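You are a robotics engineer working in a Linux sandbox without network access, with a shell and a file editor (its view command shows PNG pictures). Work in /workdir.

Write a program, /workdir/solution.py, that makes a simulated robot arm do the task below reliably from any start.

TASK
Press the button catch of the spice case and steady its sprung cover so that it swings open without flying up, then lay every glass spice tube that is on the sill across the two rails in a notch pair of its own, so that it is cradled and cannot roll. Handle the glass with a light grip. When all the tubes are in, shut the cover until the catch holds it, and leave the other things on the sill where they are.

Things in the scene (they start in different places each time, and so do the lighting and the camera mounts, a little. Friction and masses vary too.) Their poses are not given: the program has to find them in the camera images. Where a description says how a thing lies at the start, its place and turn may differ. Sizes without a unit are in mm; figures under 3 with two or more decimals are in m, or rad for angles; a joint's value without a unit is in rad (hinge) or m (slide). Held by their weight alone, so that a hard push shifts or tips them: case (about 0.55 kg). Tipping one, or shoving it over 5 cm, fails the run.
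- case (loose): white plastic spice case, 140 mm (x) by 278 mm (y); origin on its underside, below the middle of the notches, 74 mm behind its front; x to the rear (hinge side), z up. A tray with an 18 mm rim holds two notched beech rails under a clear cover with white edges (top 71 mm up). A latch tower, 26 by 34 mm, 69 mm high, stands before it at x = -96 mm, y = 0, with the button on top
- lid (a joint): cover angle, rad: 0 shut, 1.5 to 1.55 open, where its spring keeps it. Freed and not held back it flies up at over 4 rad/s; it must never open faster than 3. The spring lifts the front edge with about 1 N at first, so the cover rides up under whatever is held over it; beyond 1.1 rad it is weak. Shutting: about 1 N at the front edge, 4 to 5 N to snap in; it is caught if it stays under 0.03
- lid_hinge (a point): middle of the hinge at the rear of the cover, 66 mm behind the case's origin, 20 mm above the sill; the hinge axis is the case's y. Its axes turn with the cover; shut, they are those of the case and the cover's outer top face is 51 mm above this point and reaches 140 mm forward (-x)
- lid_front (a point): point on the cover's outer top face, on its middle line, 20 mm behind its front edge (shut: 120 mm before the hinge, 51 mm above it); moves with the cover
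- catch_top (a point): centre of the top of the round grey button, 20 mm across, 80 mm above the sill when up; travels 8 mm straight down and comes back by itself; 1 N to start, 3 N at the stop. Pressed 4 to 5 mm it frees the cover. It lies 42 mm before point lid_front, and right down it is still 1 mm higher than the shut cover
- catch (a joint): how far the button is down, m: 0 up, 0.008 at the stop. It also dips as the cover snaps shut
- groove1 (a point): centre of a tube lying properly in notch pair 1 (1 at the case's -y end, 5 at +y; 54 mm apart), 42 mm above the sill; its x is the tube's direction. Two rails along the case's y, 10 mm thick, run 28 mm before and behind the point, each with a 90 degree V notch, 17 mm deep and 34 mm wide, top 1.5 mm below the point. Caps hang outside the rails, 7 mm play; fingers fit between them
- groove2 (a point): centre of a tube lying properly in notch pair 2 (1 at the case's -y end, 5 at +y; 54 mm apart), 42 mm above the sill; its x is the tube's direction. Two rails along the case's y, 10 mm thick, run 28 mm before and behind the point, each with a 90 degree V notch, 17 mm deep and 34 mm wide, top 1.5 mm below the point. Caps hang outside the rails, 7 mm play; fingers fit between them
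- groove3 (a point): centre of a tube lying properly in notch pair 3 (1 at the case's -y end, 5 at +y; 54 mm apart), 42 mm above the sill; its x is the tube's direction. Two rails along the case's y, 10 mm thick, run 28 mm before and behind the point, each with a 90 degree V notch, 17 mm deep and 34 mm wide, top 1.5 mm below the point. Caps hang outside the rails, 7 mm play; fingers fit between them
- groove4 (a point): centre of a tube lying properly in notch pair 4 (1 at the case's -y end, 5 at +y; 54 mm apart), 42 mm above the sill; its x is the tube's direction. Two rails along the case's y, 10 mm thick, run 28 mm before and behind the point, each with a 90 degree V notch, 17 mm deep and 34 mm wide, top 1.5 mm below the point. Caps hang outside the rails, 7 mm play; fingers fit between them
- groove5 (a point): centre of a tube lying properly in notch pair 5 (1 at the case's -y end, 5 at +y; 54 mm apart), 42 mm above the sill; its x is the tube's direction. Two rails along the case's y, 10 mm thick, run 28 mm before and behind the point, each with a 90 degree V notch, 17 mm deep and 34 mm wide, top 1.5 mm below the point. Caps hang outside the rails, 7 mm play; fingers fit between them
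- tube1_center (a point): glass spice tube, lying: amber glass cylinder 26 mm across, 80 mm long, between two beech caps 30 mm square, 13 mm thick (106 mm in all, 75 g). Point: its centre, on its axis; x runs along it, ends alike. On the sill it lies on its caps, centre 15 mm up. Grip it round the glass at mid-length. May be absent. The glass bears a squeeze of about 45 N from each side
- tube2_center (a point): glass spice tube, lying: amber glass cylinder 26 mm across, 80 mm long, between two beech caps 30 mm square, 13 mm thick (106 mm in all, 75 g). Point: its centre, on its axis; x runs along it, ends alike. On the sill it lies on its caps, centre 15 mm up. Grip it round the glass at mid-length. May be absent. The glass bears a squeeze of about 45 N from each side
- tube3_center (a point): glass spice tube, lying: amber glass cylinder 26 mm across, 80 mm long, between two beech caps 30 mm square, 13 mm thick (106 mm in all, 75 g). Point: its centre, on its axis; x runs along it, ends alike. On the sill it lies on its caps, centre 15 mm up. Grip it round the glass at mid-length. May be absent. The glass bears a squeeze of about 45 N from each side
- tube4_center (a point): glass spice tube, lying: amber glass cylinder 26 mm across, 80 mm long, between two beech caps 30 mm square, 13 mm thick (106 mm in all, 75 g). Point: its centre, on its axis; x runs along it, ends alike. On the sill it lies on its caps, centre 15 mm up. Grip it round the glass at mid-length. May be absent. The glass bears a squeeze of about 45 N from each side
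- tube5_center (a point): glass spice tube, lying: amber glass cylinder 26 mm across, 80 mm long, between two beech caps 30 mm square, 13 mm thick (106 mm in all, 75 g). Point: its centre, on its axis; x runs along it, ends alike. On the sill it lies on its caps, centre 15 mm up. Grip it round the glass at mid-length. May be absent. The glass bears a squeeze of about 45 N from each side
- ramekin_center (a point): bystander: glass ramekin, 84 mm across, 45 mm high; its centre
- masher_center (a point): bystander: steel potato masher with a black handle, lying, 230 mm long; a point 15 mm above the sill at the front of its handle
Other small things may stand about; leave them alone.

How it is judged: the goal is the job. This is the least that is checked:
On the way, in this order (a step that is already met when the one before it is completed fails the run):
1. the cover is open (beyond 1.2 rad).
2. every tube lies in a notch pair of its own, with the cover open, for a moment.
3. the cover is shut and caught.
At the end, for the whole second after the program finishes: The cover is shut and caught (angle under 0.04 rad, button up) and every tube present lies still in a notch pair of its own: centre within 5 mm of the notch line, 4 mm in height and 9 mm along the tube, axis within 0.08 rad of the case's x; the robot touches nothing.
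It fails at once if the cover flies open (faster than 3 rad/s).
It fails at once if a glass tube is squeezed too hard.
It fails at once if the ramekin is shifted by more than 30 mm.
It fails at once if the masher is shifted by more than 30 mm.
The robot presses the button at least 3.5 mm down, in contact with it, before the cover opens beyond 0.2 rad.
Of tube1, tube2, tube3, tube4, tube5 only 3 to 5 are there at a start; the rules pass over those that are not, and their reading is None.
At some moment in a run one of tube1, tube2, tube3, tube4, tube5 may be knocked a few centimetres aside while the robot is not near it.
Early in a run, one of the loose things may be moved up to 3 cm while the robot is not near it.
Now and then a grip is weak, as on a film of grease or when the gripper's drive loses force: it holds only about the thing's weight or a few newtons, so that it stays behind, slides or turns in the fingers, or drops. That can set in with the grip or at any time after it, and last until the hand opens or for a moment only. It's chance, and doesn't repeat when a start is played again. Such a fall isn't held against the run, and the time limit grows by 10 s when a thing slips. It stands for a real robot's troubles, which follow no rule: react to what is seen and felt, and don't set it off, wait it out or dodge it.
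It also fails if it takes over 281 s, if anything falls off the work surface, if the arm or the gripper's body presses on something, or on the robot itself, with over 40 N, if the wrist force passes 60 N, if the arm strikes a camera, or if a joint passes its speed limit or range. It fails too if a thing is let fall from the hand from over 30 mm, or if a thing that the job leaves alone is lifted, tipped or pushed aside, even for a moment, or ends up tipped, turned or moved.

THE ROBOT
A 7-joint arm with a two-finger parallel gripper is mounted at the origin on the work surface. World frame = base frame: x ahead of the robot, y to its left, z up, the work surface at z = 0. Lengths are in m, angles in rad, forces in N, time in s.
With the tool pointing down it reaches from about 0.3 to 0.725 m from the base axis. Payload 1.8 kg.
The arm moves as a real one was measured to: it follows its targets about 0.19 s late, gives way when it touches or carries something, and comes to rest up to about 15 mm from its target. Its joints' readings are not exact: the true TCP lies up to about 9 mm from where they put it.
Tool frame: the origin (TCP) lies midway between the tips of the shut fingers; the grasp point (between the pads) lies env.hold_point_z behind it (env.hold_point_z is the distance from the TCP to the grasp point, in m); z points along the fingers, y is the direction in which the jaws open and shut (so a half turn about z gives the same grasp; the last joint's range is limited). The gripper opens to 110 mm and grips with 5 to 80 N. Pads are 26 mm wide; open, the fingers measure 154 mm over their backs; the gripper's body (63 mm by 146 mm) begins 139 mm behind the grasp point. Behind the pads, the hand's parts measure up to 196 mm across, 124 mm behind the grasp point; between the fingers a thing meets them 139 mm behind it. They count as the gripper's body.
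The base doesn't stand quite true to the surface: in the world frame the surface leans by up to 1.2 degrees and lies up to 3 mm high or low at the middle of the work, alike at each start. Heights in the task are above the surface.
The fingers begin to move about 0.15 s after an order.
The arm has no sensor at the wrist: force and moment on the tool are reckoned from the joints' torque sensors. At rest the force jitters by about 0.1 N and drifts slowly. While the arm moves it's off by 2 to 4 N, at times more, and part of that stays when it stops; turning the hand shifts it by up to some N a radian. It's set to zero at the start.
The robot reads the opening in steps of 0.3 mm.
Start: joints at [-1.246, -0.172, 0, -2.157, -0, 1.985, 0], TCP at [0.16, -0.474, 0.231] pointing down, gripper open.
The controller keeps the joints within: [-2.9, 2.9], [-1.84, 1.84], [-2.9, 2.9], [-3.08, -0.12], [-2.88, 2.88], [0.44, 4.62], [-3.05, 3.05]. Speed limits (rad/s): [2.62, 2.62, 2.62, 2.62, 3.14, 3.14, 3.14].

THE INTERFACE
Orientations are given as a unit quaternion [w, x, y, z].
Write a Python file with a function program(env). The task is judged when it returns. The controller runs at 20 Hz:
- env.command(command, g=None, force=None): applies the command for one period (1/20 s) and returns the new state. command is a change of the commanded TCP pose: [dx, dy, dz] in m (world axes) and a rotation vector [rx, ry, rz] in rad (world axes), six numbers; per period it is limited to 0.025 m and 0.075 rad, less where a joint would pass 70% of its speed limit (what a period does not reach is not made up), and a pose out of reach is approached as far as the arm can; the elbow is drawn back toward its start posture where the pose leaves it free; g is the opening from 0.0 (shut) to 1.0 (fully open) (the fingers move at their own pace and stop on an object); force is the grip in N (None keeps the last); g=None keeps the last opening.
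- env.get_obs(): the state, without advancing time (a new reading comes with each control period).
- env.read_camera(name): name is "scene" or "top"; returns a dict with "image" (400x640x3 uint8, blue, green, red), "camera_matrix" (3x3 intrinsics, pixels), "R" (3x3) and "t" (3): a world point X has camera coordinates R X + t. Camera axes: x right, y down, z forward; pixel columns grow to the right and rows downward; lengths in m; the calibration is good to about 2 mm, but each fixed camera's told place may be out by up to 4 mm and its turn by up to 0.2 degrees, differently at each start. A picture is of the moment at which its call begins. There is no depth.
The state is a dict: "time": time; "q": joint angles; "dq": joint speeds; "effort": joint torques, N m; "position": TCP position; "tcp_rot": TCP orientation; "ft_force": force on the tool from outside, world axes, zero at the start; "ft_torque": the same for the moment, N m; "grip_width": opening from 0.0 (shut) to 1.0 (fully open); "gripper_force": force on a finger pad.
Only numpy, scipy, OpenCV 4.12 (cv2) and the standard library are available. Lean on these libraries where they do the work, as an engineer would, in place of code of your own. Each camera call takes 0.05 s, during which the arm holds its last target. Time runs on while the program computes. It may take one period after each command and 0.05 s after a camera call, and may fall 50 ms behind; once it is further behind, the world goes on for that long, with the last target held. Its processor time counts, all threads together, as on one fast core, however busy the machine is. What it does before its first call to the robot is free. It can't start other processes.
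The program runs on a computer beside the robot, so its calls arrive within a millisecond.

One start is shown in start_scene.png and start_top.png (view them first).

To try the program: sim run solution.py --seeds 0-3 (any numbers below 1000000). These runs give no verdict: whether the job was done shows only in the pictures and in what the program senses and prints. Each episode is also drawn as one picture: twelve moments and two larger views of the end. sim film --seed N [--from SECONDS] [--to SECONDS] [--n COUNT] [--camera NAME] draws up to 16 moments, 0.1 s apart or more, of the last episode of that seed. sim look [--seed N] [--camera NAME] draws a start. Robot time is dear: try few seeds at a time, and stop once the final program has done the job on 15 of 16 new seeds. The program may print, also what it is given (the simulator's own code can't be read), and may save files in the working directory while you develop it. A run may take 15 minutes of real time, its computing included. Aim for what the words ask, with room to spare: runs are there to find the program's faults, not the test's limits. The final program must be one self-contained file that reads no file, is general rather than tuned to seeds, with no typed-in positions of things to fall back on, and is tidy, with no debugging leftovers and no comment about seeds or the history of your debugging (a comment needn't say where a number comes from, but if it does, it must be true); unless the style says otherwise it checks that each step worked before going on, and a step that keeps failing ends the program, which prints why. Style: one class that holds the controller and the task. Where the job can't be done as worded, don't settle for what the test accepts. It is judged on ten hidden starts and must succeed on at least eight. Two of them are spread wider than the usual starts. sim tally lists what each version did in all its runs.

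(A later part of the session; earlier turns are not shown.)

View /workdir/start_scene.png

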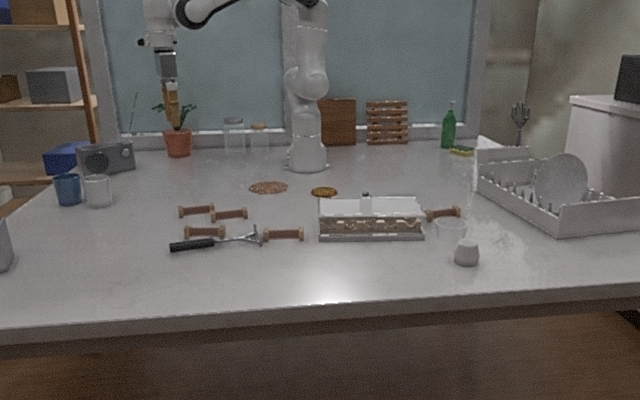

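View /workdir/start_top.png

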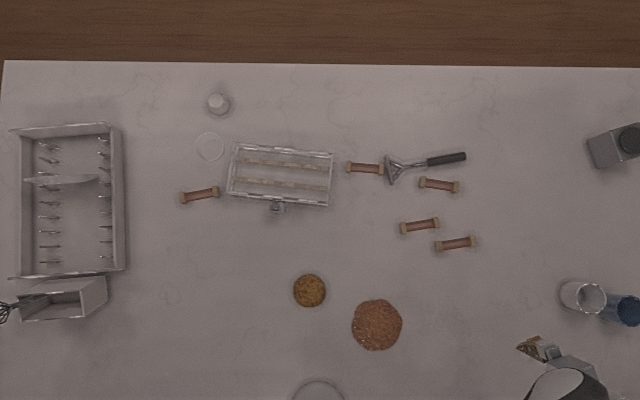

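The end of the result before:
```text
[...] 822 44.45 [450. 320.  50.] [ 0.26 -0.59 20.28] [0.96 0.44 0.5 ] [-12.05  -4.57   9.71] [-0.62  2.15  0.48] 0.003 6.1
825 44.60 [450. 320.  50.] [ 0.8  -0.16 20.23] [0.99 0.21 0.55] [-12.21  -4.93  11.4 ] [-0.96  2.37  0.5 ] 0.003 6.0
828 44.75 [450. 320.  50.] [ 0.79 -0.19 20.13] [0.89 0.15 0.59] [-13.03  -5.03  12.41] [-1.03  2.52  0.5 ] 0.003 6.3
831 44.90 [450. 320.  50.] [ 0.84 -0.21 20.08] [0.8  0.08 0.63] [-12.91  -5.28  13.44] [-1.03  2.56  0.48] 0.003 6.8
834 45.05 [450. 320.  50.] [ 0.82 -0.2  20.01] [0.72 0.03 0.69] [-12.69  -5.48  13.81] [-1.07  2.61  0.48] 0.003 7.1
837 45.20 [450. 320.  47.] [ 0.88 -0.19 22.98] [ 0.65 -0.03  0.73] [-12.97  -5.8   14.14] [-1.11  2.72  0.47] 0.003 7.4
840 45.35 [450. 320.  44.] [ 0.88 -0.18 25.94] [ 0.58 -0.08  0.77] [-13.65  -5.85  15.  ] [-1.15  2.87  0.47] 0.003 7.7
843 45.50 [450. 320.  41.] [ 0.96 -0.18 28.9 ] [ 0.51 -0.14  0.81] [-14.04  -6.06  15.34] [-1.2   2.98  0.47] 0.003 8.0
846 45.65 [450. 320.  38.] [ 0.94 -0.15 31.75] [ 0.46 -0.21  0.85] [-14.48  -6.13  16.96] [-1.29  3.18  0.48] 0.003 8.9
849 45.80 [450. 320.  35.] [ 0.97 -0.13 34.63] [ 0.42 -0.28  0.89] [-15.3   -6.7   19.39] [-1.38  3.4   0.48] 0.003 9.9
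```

```bash
cd /workdir; cat > dev/kin.py <<'E'
import numpy as np
from scipy.spatial.transform import Rotation as Ro
DH=[(0,.333,0),(0,0,-1),(0,.316,1),(.0825,0,1),(-.0825,.384,-1),(0,0,1),(.088,0,1)]
def fk(q):
    T=np.eye(4);ax=[];og=[]
    for (a,d,al),t in zip(DH,q):
        ca,sa=np.cos(al*np.pi/2),np.sin(al*np.pi/2);c,s=np.cos(t),np.sin(t)
        T=T@np.array([[c,-s,0,a],[s*ca,c*ca,-sa,-sa*d],[s*sa,c*sa,ca,ca*d],[0,0,0,1]]);ax.append(T[:3,2]);og.append(T[:3,3])
    p=T[:3,3]+.3483*T[:3,2];ax=np.array(ax)
    return p,T[:3,:3],np.vstack([np.cross(ax,p-np.array(og)).T,ax.T])
def ik(p,R,q,n=5):
    q=q.copy()
    for i in range(n):
        a,B,J=fk(q);q+=np.linalg.pinv(J)@np.r_[p-a,Ro.from_matrix(R@B.T).as_rotvec()]
    return q
E
cat > dev/an2.py <<'E'
import pickle,numpy as np,cv2
from kin import *
np.set_printoptions(precision=4,suppress=True,linewidth=200)
log,shots=pickle.load(open('data/ex1r.pkl','rb'))
Q=np.array([o['q'] for o in log]);V=np.array([o['dq'] for o in log]);N=len(log)
Qd=np.array([ik(o['cp'],Ro.from_quat(o['cq']).as_matrix(),Q[min(i+3,N-1)]) for i,o in enumerate(log)])
A=np.gradient(V,.05,axis=0)
ok=np.array([o['gripper_force']==0 for o in log])
E=Qd-Q
im=np.full((1400,1800,3),255,np.uint8)
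for j in range(7):
    m=ok&(abs(V[:,j])>.01)
    X=np.c_[V[:,j],np.sign(V[:,j]),A[:,j],np.ones(N)]
    c=np.linalg.lstsq(X[m],E[m,j],rcond=None)[0];print(j,c,(X@c-E[:,j])[m].std())
    y0=100+200*j;cv2.line(im,(0,y0),(1800,y0),(200,200,200))
    for s,col in((E[:,j]-c[0]*V[:,j]-c[2]*A[:,j],(0,0,255)),(np.clip(V[:,j],-.05,.05)*.1,(255,0,0))):
        cv2.polylines(im,[np.c_[np.arange(N)*1.65,y0-s*3000].astype(np.int32)],False,col)
cv2.imwrite('data/a.png',im)
E
python3 dev/an2.py
```

View /workdir/data/a.png

```text
0 [0.1878 0.0011 0.0153 0.0034] 0.006813737239745381
1 [ 0.2413  0.0136  0.0274 -0.0057] 0.01237782890247307
2 [ 0.1903  0.0004  0.0147 -0.002 ] 0.006971890731834378
3 [0.2618 0.0092 0.0203 0.0009] 0.014993811454989075
4 [0.1781 0.0166 0.0125 0.0042] 0.005192403145334255
5 [ 0.1924  0.0218  0.015  -0.0015] 0.007899790727385479
6 [ 0.1966  0.0184  0.015  -0.0007] 0.006897152486340016
```

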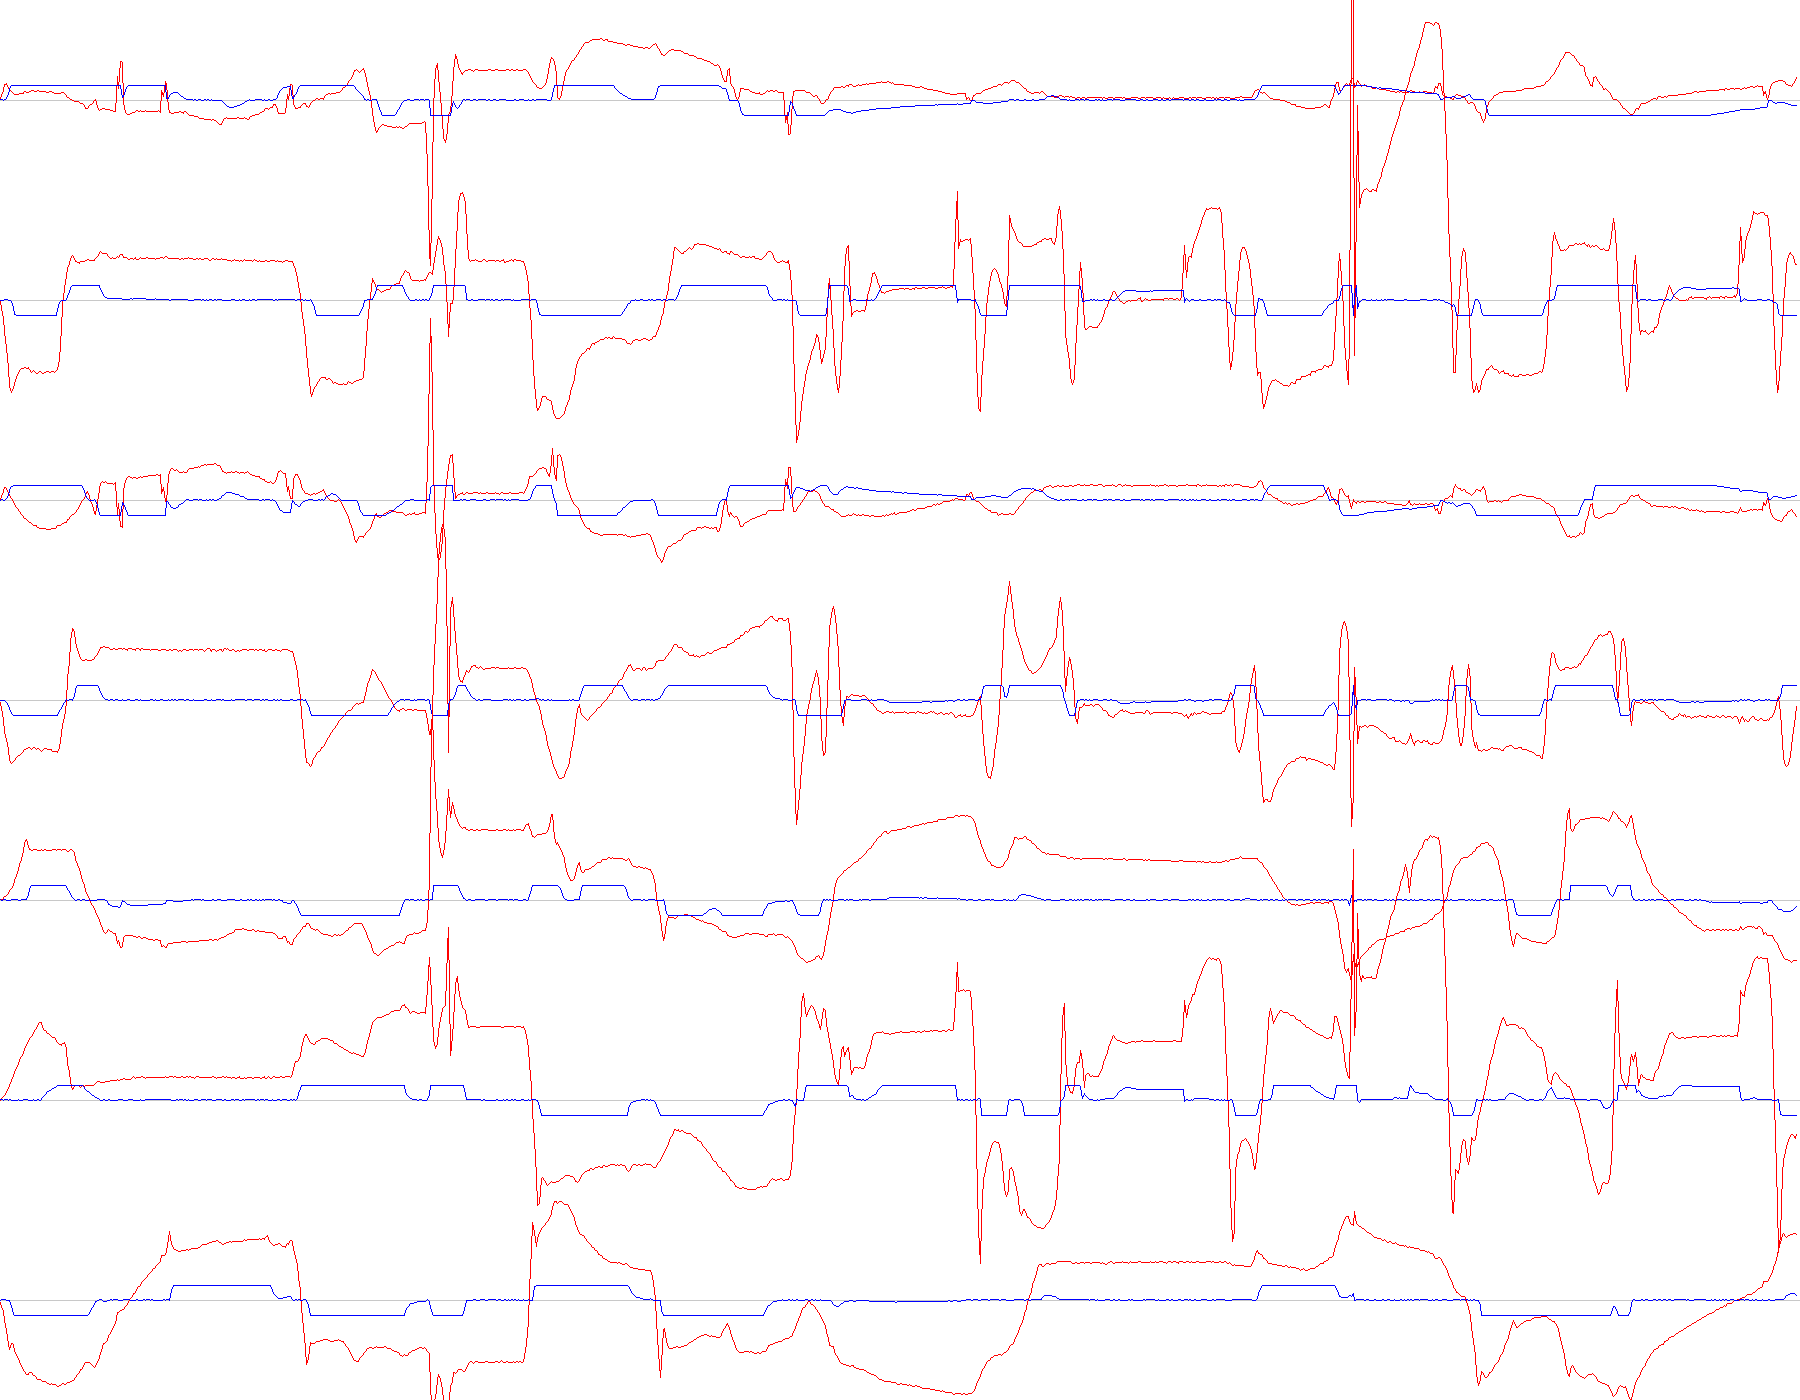

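```bash
cd /workdir; mkdir -p data/look; for s in $(seq 14 61); do f=$(sim look --seed $s --camera top | cut -d' ' -f2); mv $f data/look/top_$s.png; done; for i in $(seq 1 12); do mv pics/look_$i.png data/look/top_$((i+1)).png; done; python3 -c "
import cv2,numpy as np
ims=[]
for i in range(14,62):
    m=cv2.convertScaleAbs(cv2.imread(f'data/look/top_{i}.png')[80:330,110:520],alpha=1.4);cv2.putText(m,str(i),(5,20),0,.7,(0,0,255),2);ims.append(m)
for k in (0,1): cv2.imwrite(f'data/a{k}.png',np.vstack([np.hstack(ims[i:i+4]) for i in range(24*k,24*k+24,4)]))"
```

View /workdir/data/a0.png

View /workdir/data/a1.png

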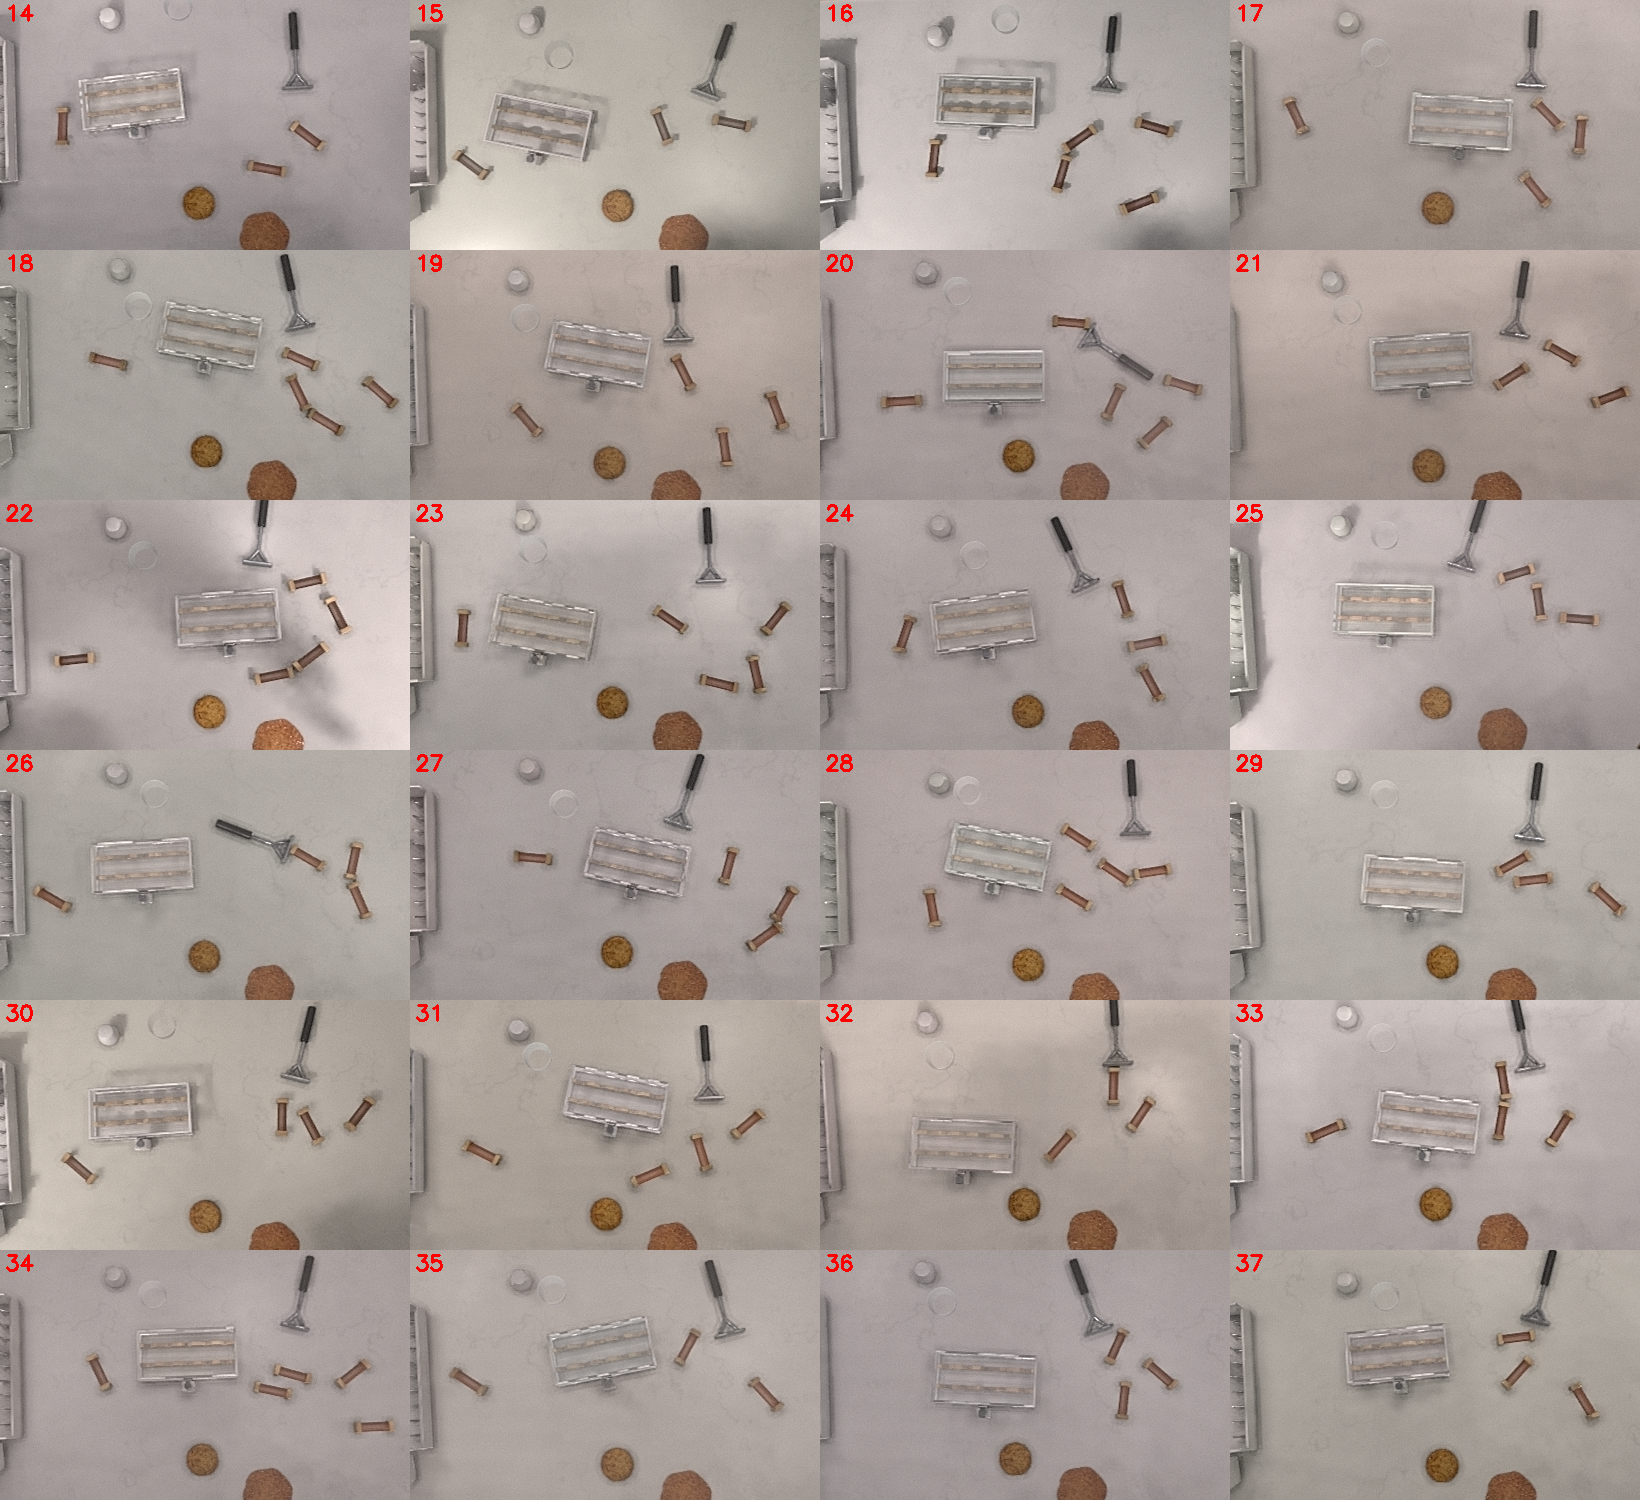

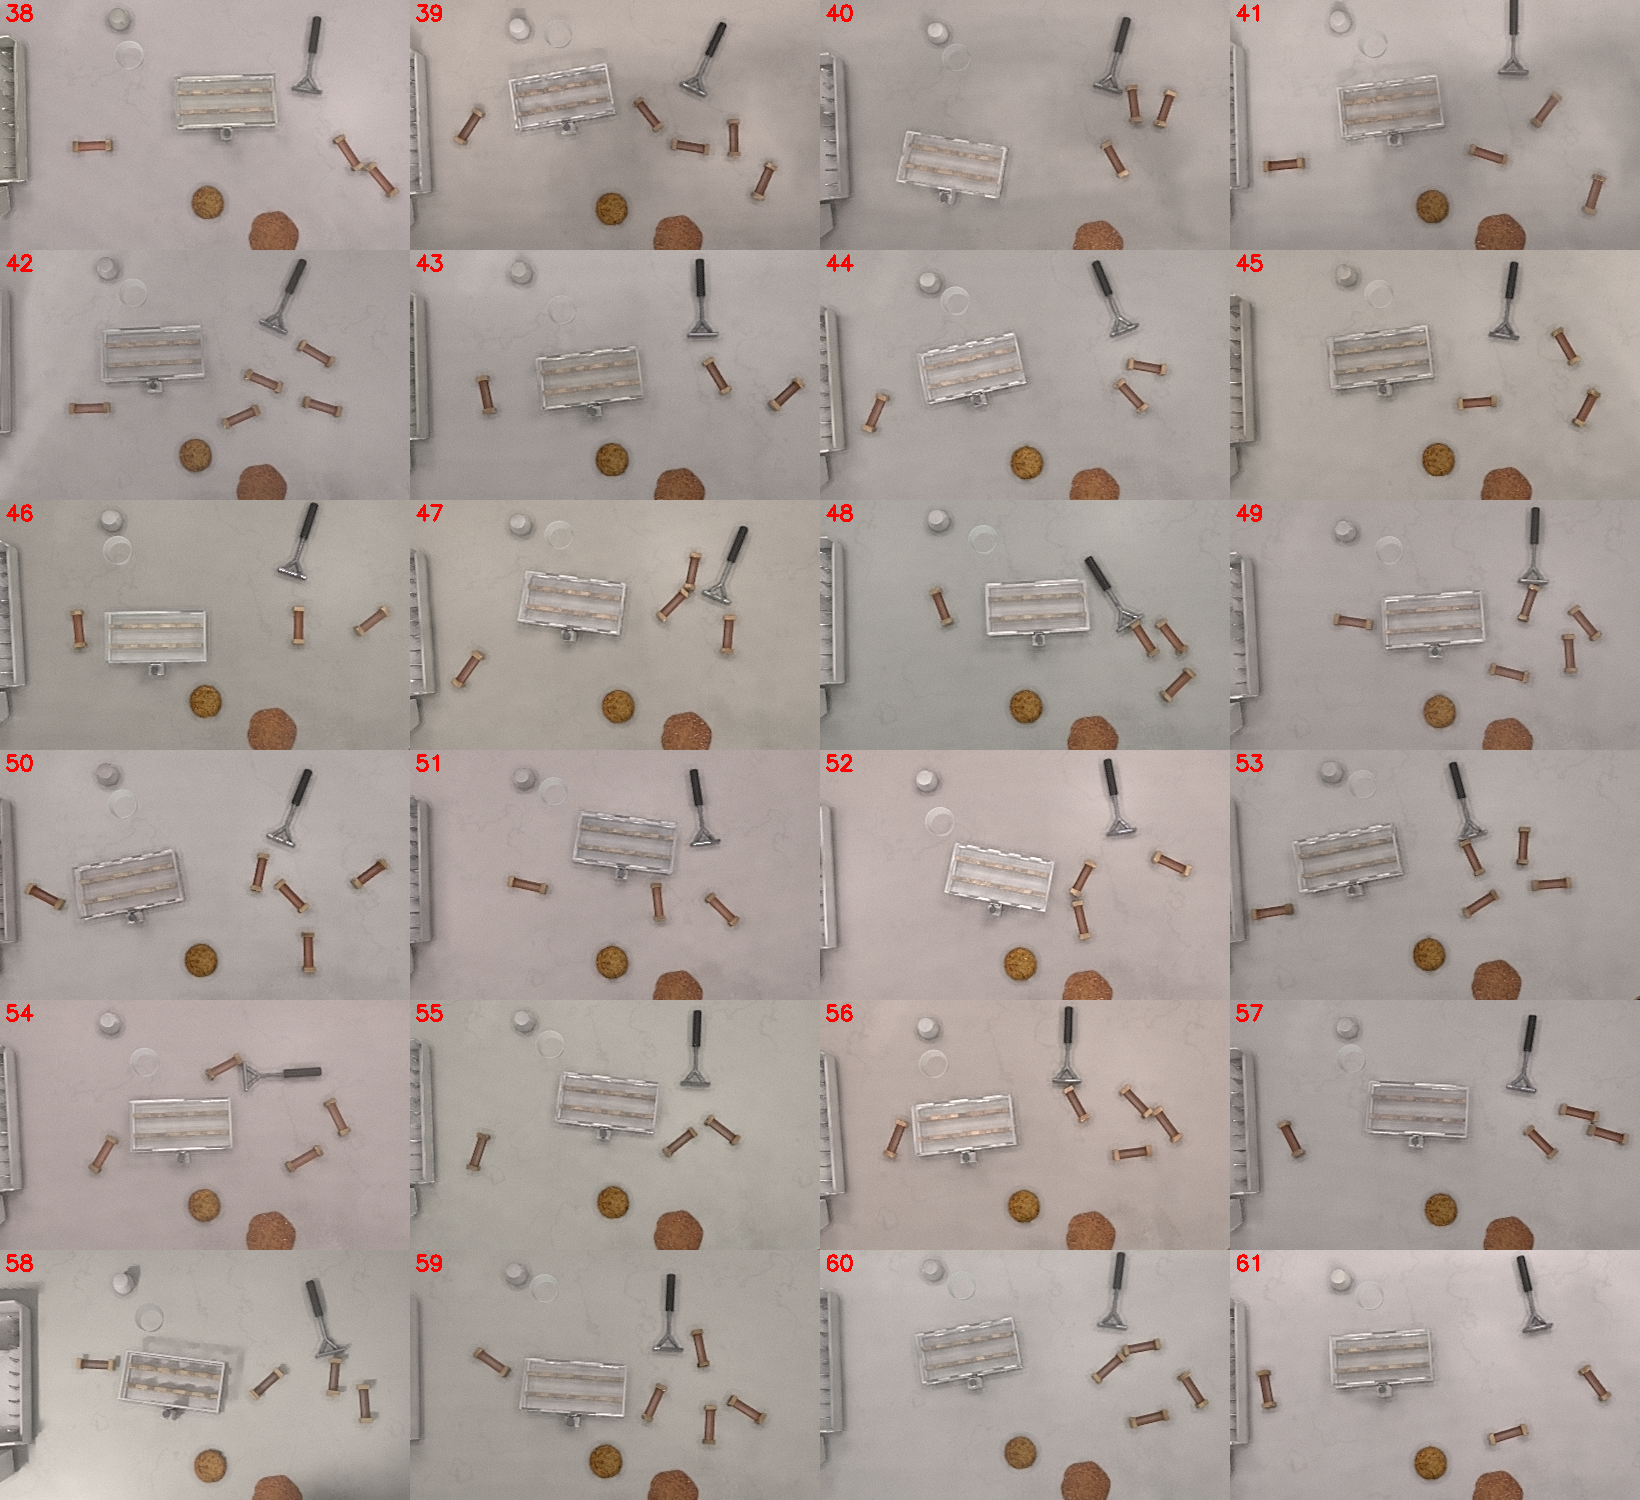

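```bash
cd /workdir; rm data/ex1.pkl; cat > dev/ex2.py <<'E'
import numpy as np, pickle, cv2, time
from scipy.spatial.transform import Rotation as Ro
def rot(o): w,x,y,z=o['tcp_rot']; return Ro.from_quat([x,y,z,w])
def program(env):
    log=[];shots=[]
    class S: pass
    o=S.o=env.get_obs(); S.p=o['position'].copy();S.R=rot(o);S.cp=S.p;S.cR=S.R;S.h=[(S.p,S.R)]*4;S.I=np.zeros(6);S.k=(.5,4);S.tag=''
    def step(p,R,g=None):
        S.h=S.h[1:]+[(p,R)] if len(S.h)==5 else S.h+[(p,R)]
        mp,mR=S.h[0]
        e=np.r_[mp-S.o['position'],(mR*rot(S.o).inv()).as_rotvec()]
        S.I+=S.k[1]*.05*e; u=S.I+S.k[0]*e
        cp=p+u[:3];cR=Ro.from_rotvec(u[3:])*R
        S.o=env.command(np.r_[cp-S.cp,(cR*S.cR.inv()).as_rotvec()],g,20); S.p=p;S.R=R;S.cp=cp;S.cR=cR
        log.append(dict(S.o,cp=cp,cq=cR.as_quat(),e=e,k=S.k,tag=S.tag,rp=p)); return S.o
    def move(p,R,g=None,v=.3,w=.9,wait=24,tag='m'):
        p=np.array(p,float);p0,R0=S.p,S.R; rv=(R*R0.inv()).as_rotvec();S.tag=tag
        n=int(max(np.linalg.norm(p-p0)/v*1.5,np.linalg.norm(rv)/w*1.5,np.sqrt(6*np.linalg.norm(p-p0)/.5))*20)+2
        for i in range(1,n+1):
            s=i/n;s=s*s*(3-2*s); step(p0+s*(p-p0),Ro.from_rotvec(s*rv)*R0,g)
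        S.tag=tag+'w'
        for i in range(wait): step(p,R,g)
    def shot(tag):
        d=dict(tag=tag)
        for c in('top','scene'):
            a=env.get_obs();k=[env.read_camera(c) for i in range(3)]; d[c]=dict(k[0],obs=a,image=np.mean([a['image'] for a in k],0).round().astype(np.uint8))
        shots.append(d)
    def ori(yaw,tilt=0): return Ro.from_rotvec([0,-tilt,0])*Ro.from_rotvec([0,0,yaw])*Ro.from_rotvec([np.pi,0,0])
    def touch(x,y):
        move([x,y,.13],ori(0),.4,wait=10)
        move([x,y,.02],ori(0),.4,v=.12,wait=14,tag='d'); shot('low');p=S.p.copy();S.tag='t'
        for i in range(50):
            p=p-[0,0,.0008]; o=step(p,S.R)
            if o['gripper_force']>.5:break
        print('touch',o['position'],o['gripper_force']);shots.append(dict(tag='touch',obs=o)); move([x,y,.13],ori(0),.4,wait=0,tag='u')
    shot('start')
    S.k=(.5,4);touch(.36,-.38)
    for p,y,t in[((.45,-.3,.13),0,0),((.58,-.3,.13),0,.7),((.68,-.2,.13),0,.7),((.6,-.15,.13),0,0),((.6,-.15,.13),-1.57,0)]: move(p,ori(y,t),.4);shot('p')
    S.k=(1,5)
    for p,y,t in[((.6,-.02,.13),0,.7),((.45,-.05,.13),0,0),((.45,-.05,.13),1.57,0)]: move(p,ori(y,t),.4);shot('p')
    touch(.70,.03)
    S.k=(.3,3)
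    for p,y,t in[((.7,.1,.15),0,.8),((.6,.33,.15),0,.7),((.55,.33,.15),0,0),((.55,.12,.15),0,0)]: move(p,ori(y,t),.4);shot('p')
    touch(.36,.33)
    move((.3,0,.15),ori(0),.4);shot('lookout')
    pickle.dump((log,shots),open('data/ex2_%d.pkl'%time.time_ns(),'wb'))
E
sim run dev/ex2.py --seeds 1; cat > dev/pl.py <<'E'
import pickle,numpy as np,cv2,sys,glob
log=pickle.load(open(sorted(glob.glob(sys.argv[1]))[-1],'rb'))[0]
N=len(log);im=np.full((1400,1900,3),255,np.uint8);E=np.array([o['e'] for o in log]);h=(N+1)//2
for r in range(2):
  for j in range(4):
    y0=r*700+90+170*j
    for d,c in((0,150),(-20,225),(20,225)):cv2.line(im,(0,y0+d),(1900,y0+d),(c,c,c))
    sl=slice(r*h,r*h+h)
    for s,col in([(E[sl,j]*1e4,(0,0,255))] if j<3 else [(E[sl,3+k]*2e3,[(0,0,255),(0,160,0),(255,0,0)][k]) for k in range(3)]):
        cv2.polylines(im,[np.c_[np.arange(len(s))*1900/h,y0-s].astype(np.int32)],False,col)
for i in range(1,N):
    if log[i]['tag']!=log[i-1]['tag']:
        x=int(i%h*1900/h);y=i//h*700;cv2.line(im,(x,y),(x,y+690),(220,200,200));cv2.putText(im,log[i]['tag'],(x,y+12),0,.4,(0,0,0))
cv2.imwrite('data/a.png',im)
E
python3 dev/pl.py 'data/ex2_*'
```

View /workdir/data/a.png

```text
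seed 1: ran (67.75 s)
  peaks (forces smoothed over 0.04 s; joint_speed as a share of its limit): {'wrist_N': 5.17, 'joint_speed': 0.7}
  printed:
    touch [ 0.35881923 -0.37985146  0.00355237] 1.8831503810361028
    touch [0.69973569 0.02996241 0.0046181 ] 0.9808035733385623
    touch [ 0.35954994  0.32913597 -0.00084108] 1.5447687660343945
seed 1 drawn, picture: /workdir/pics/film_4_1.png
1 run
```

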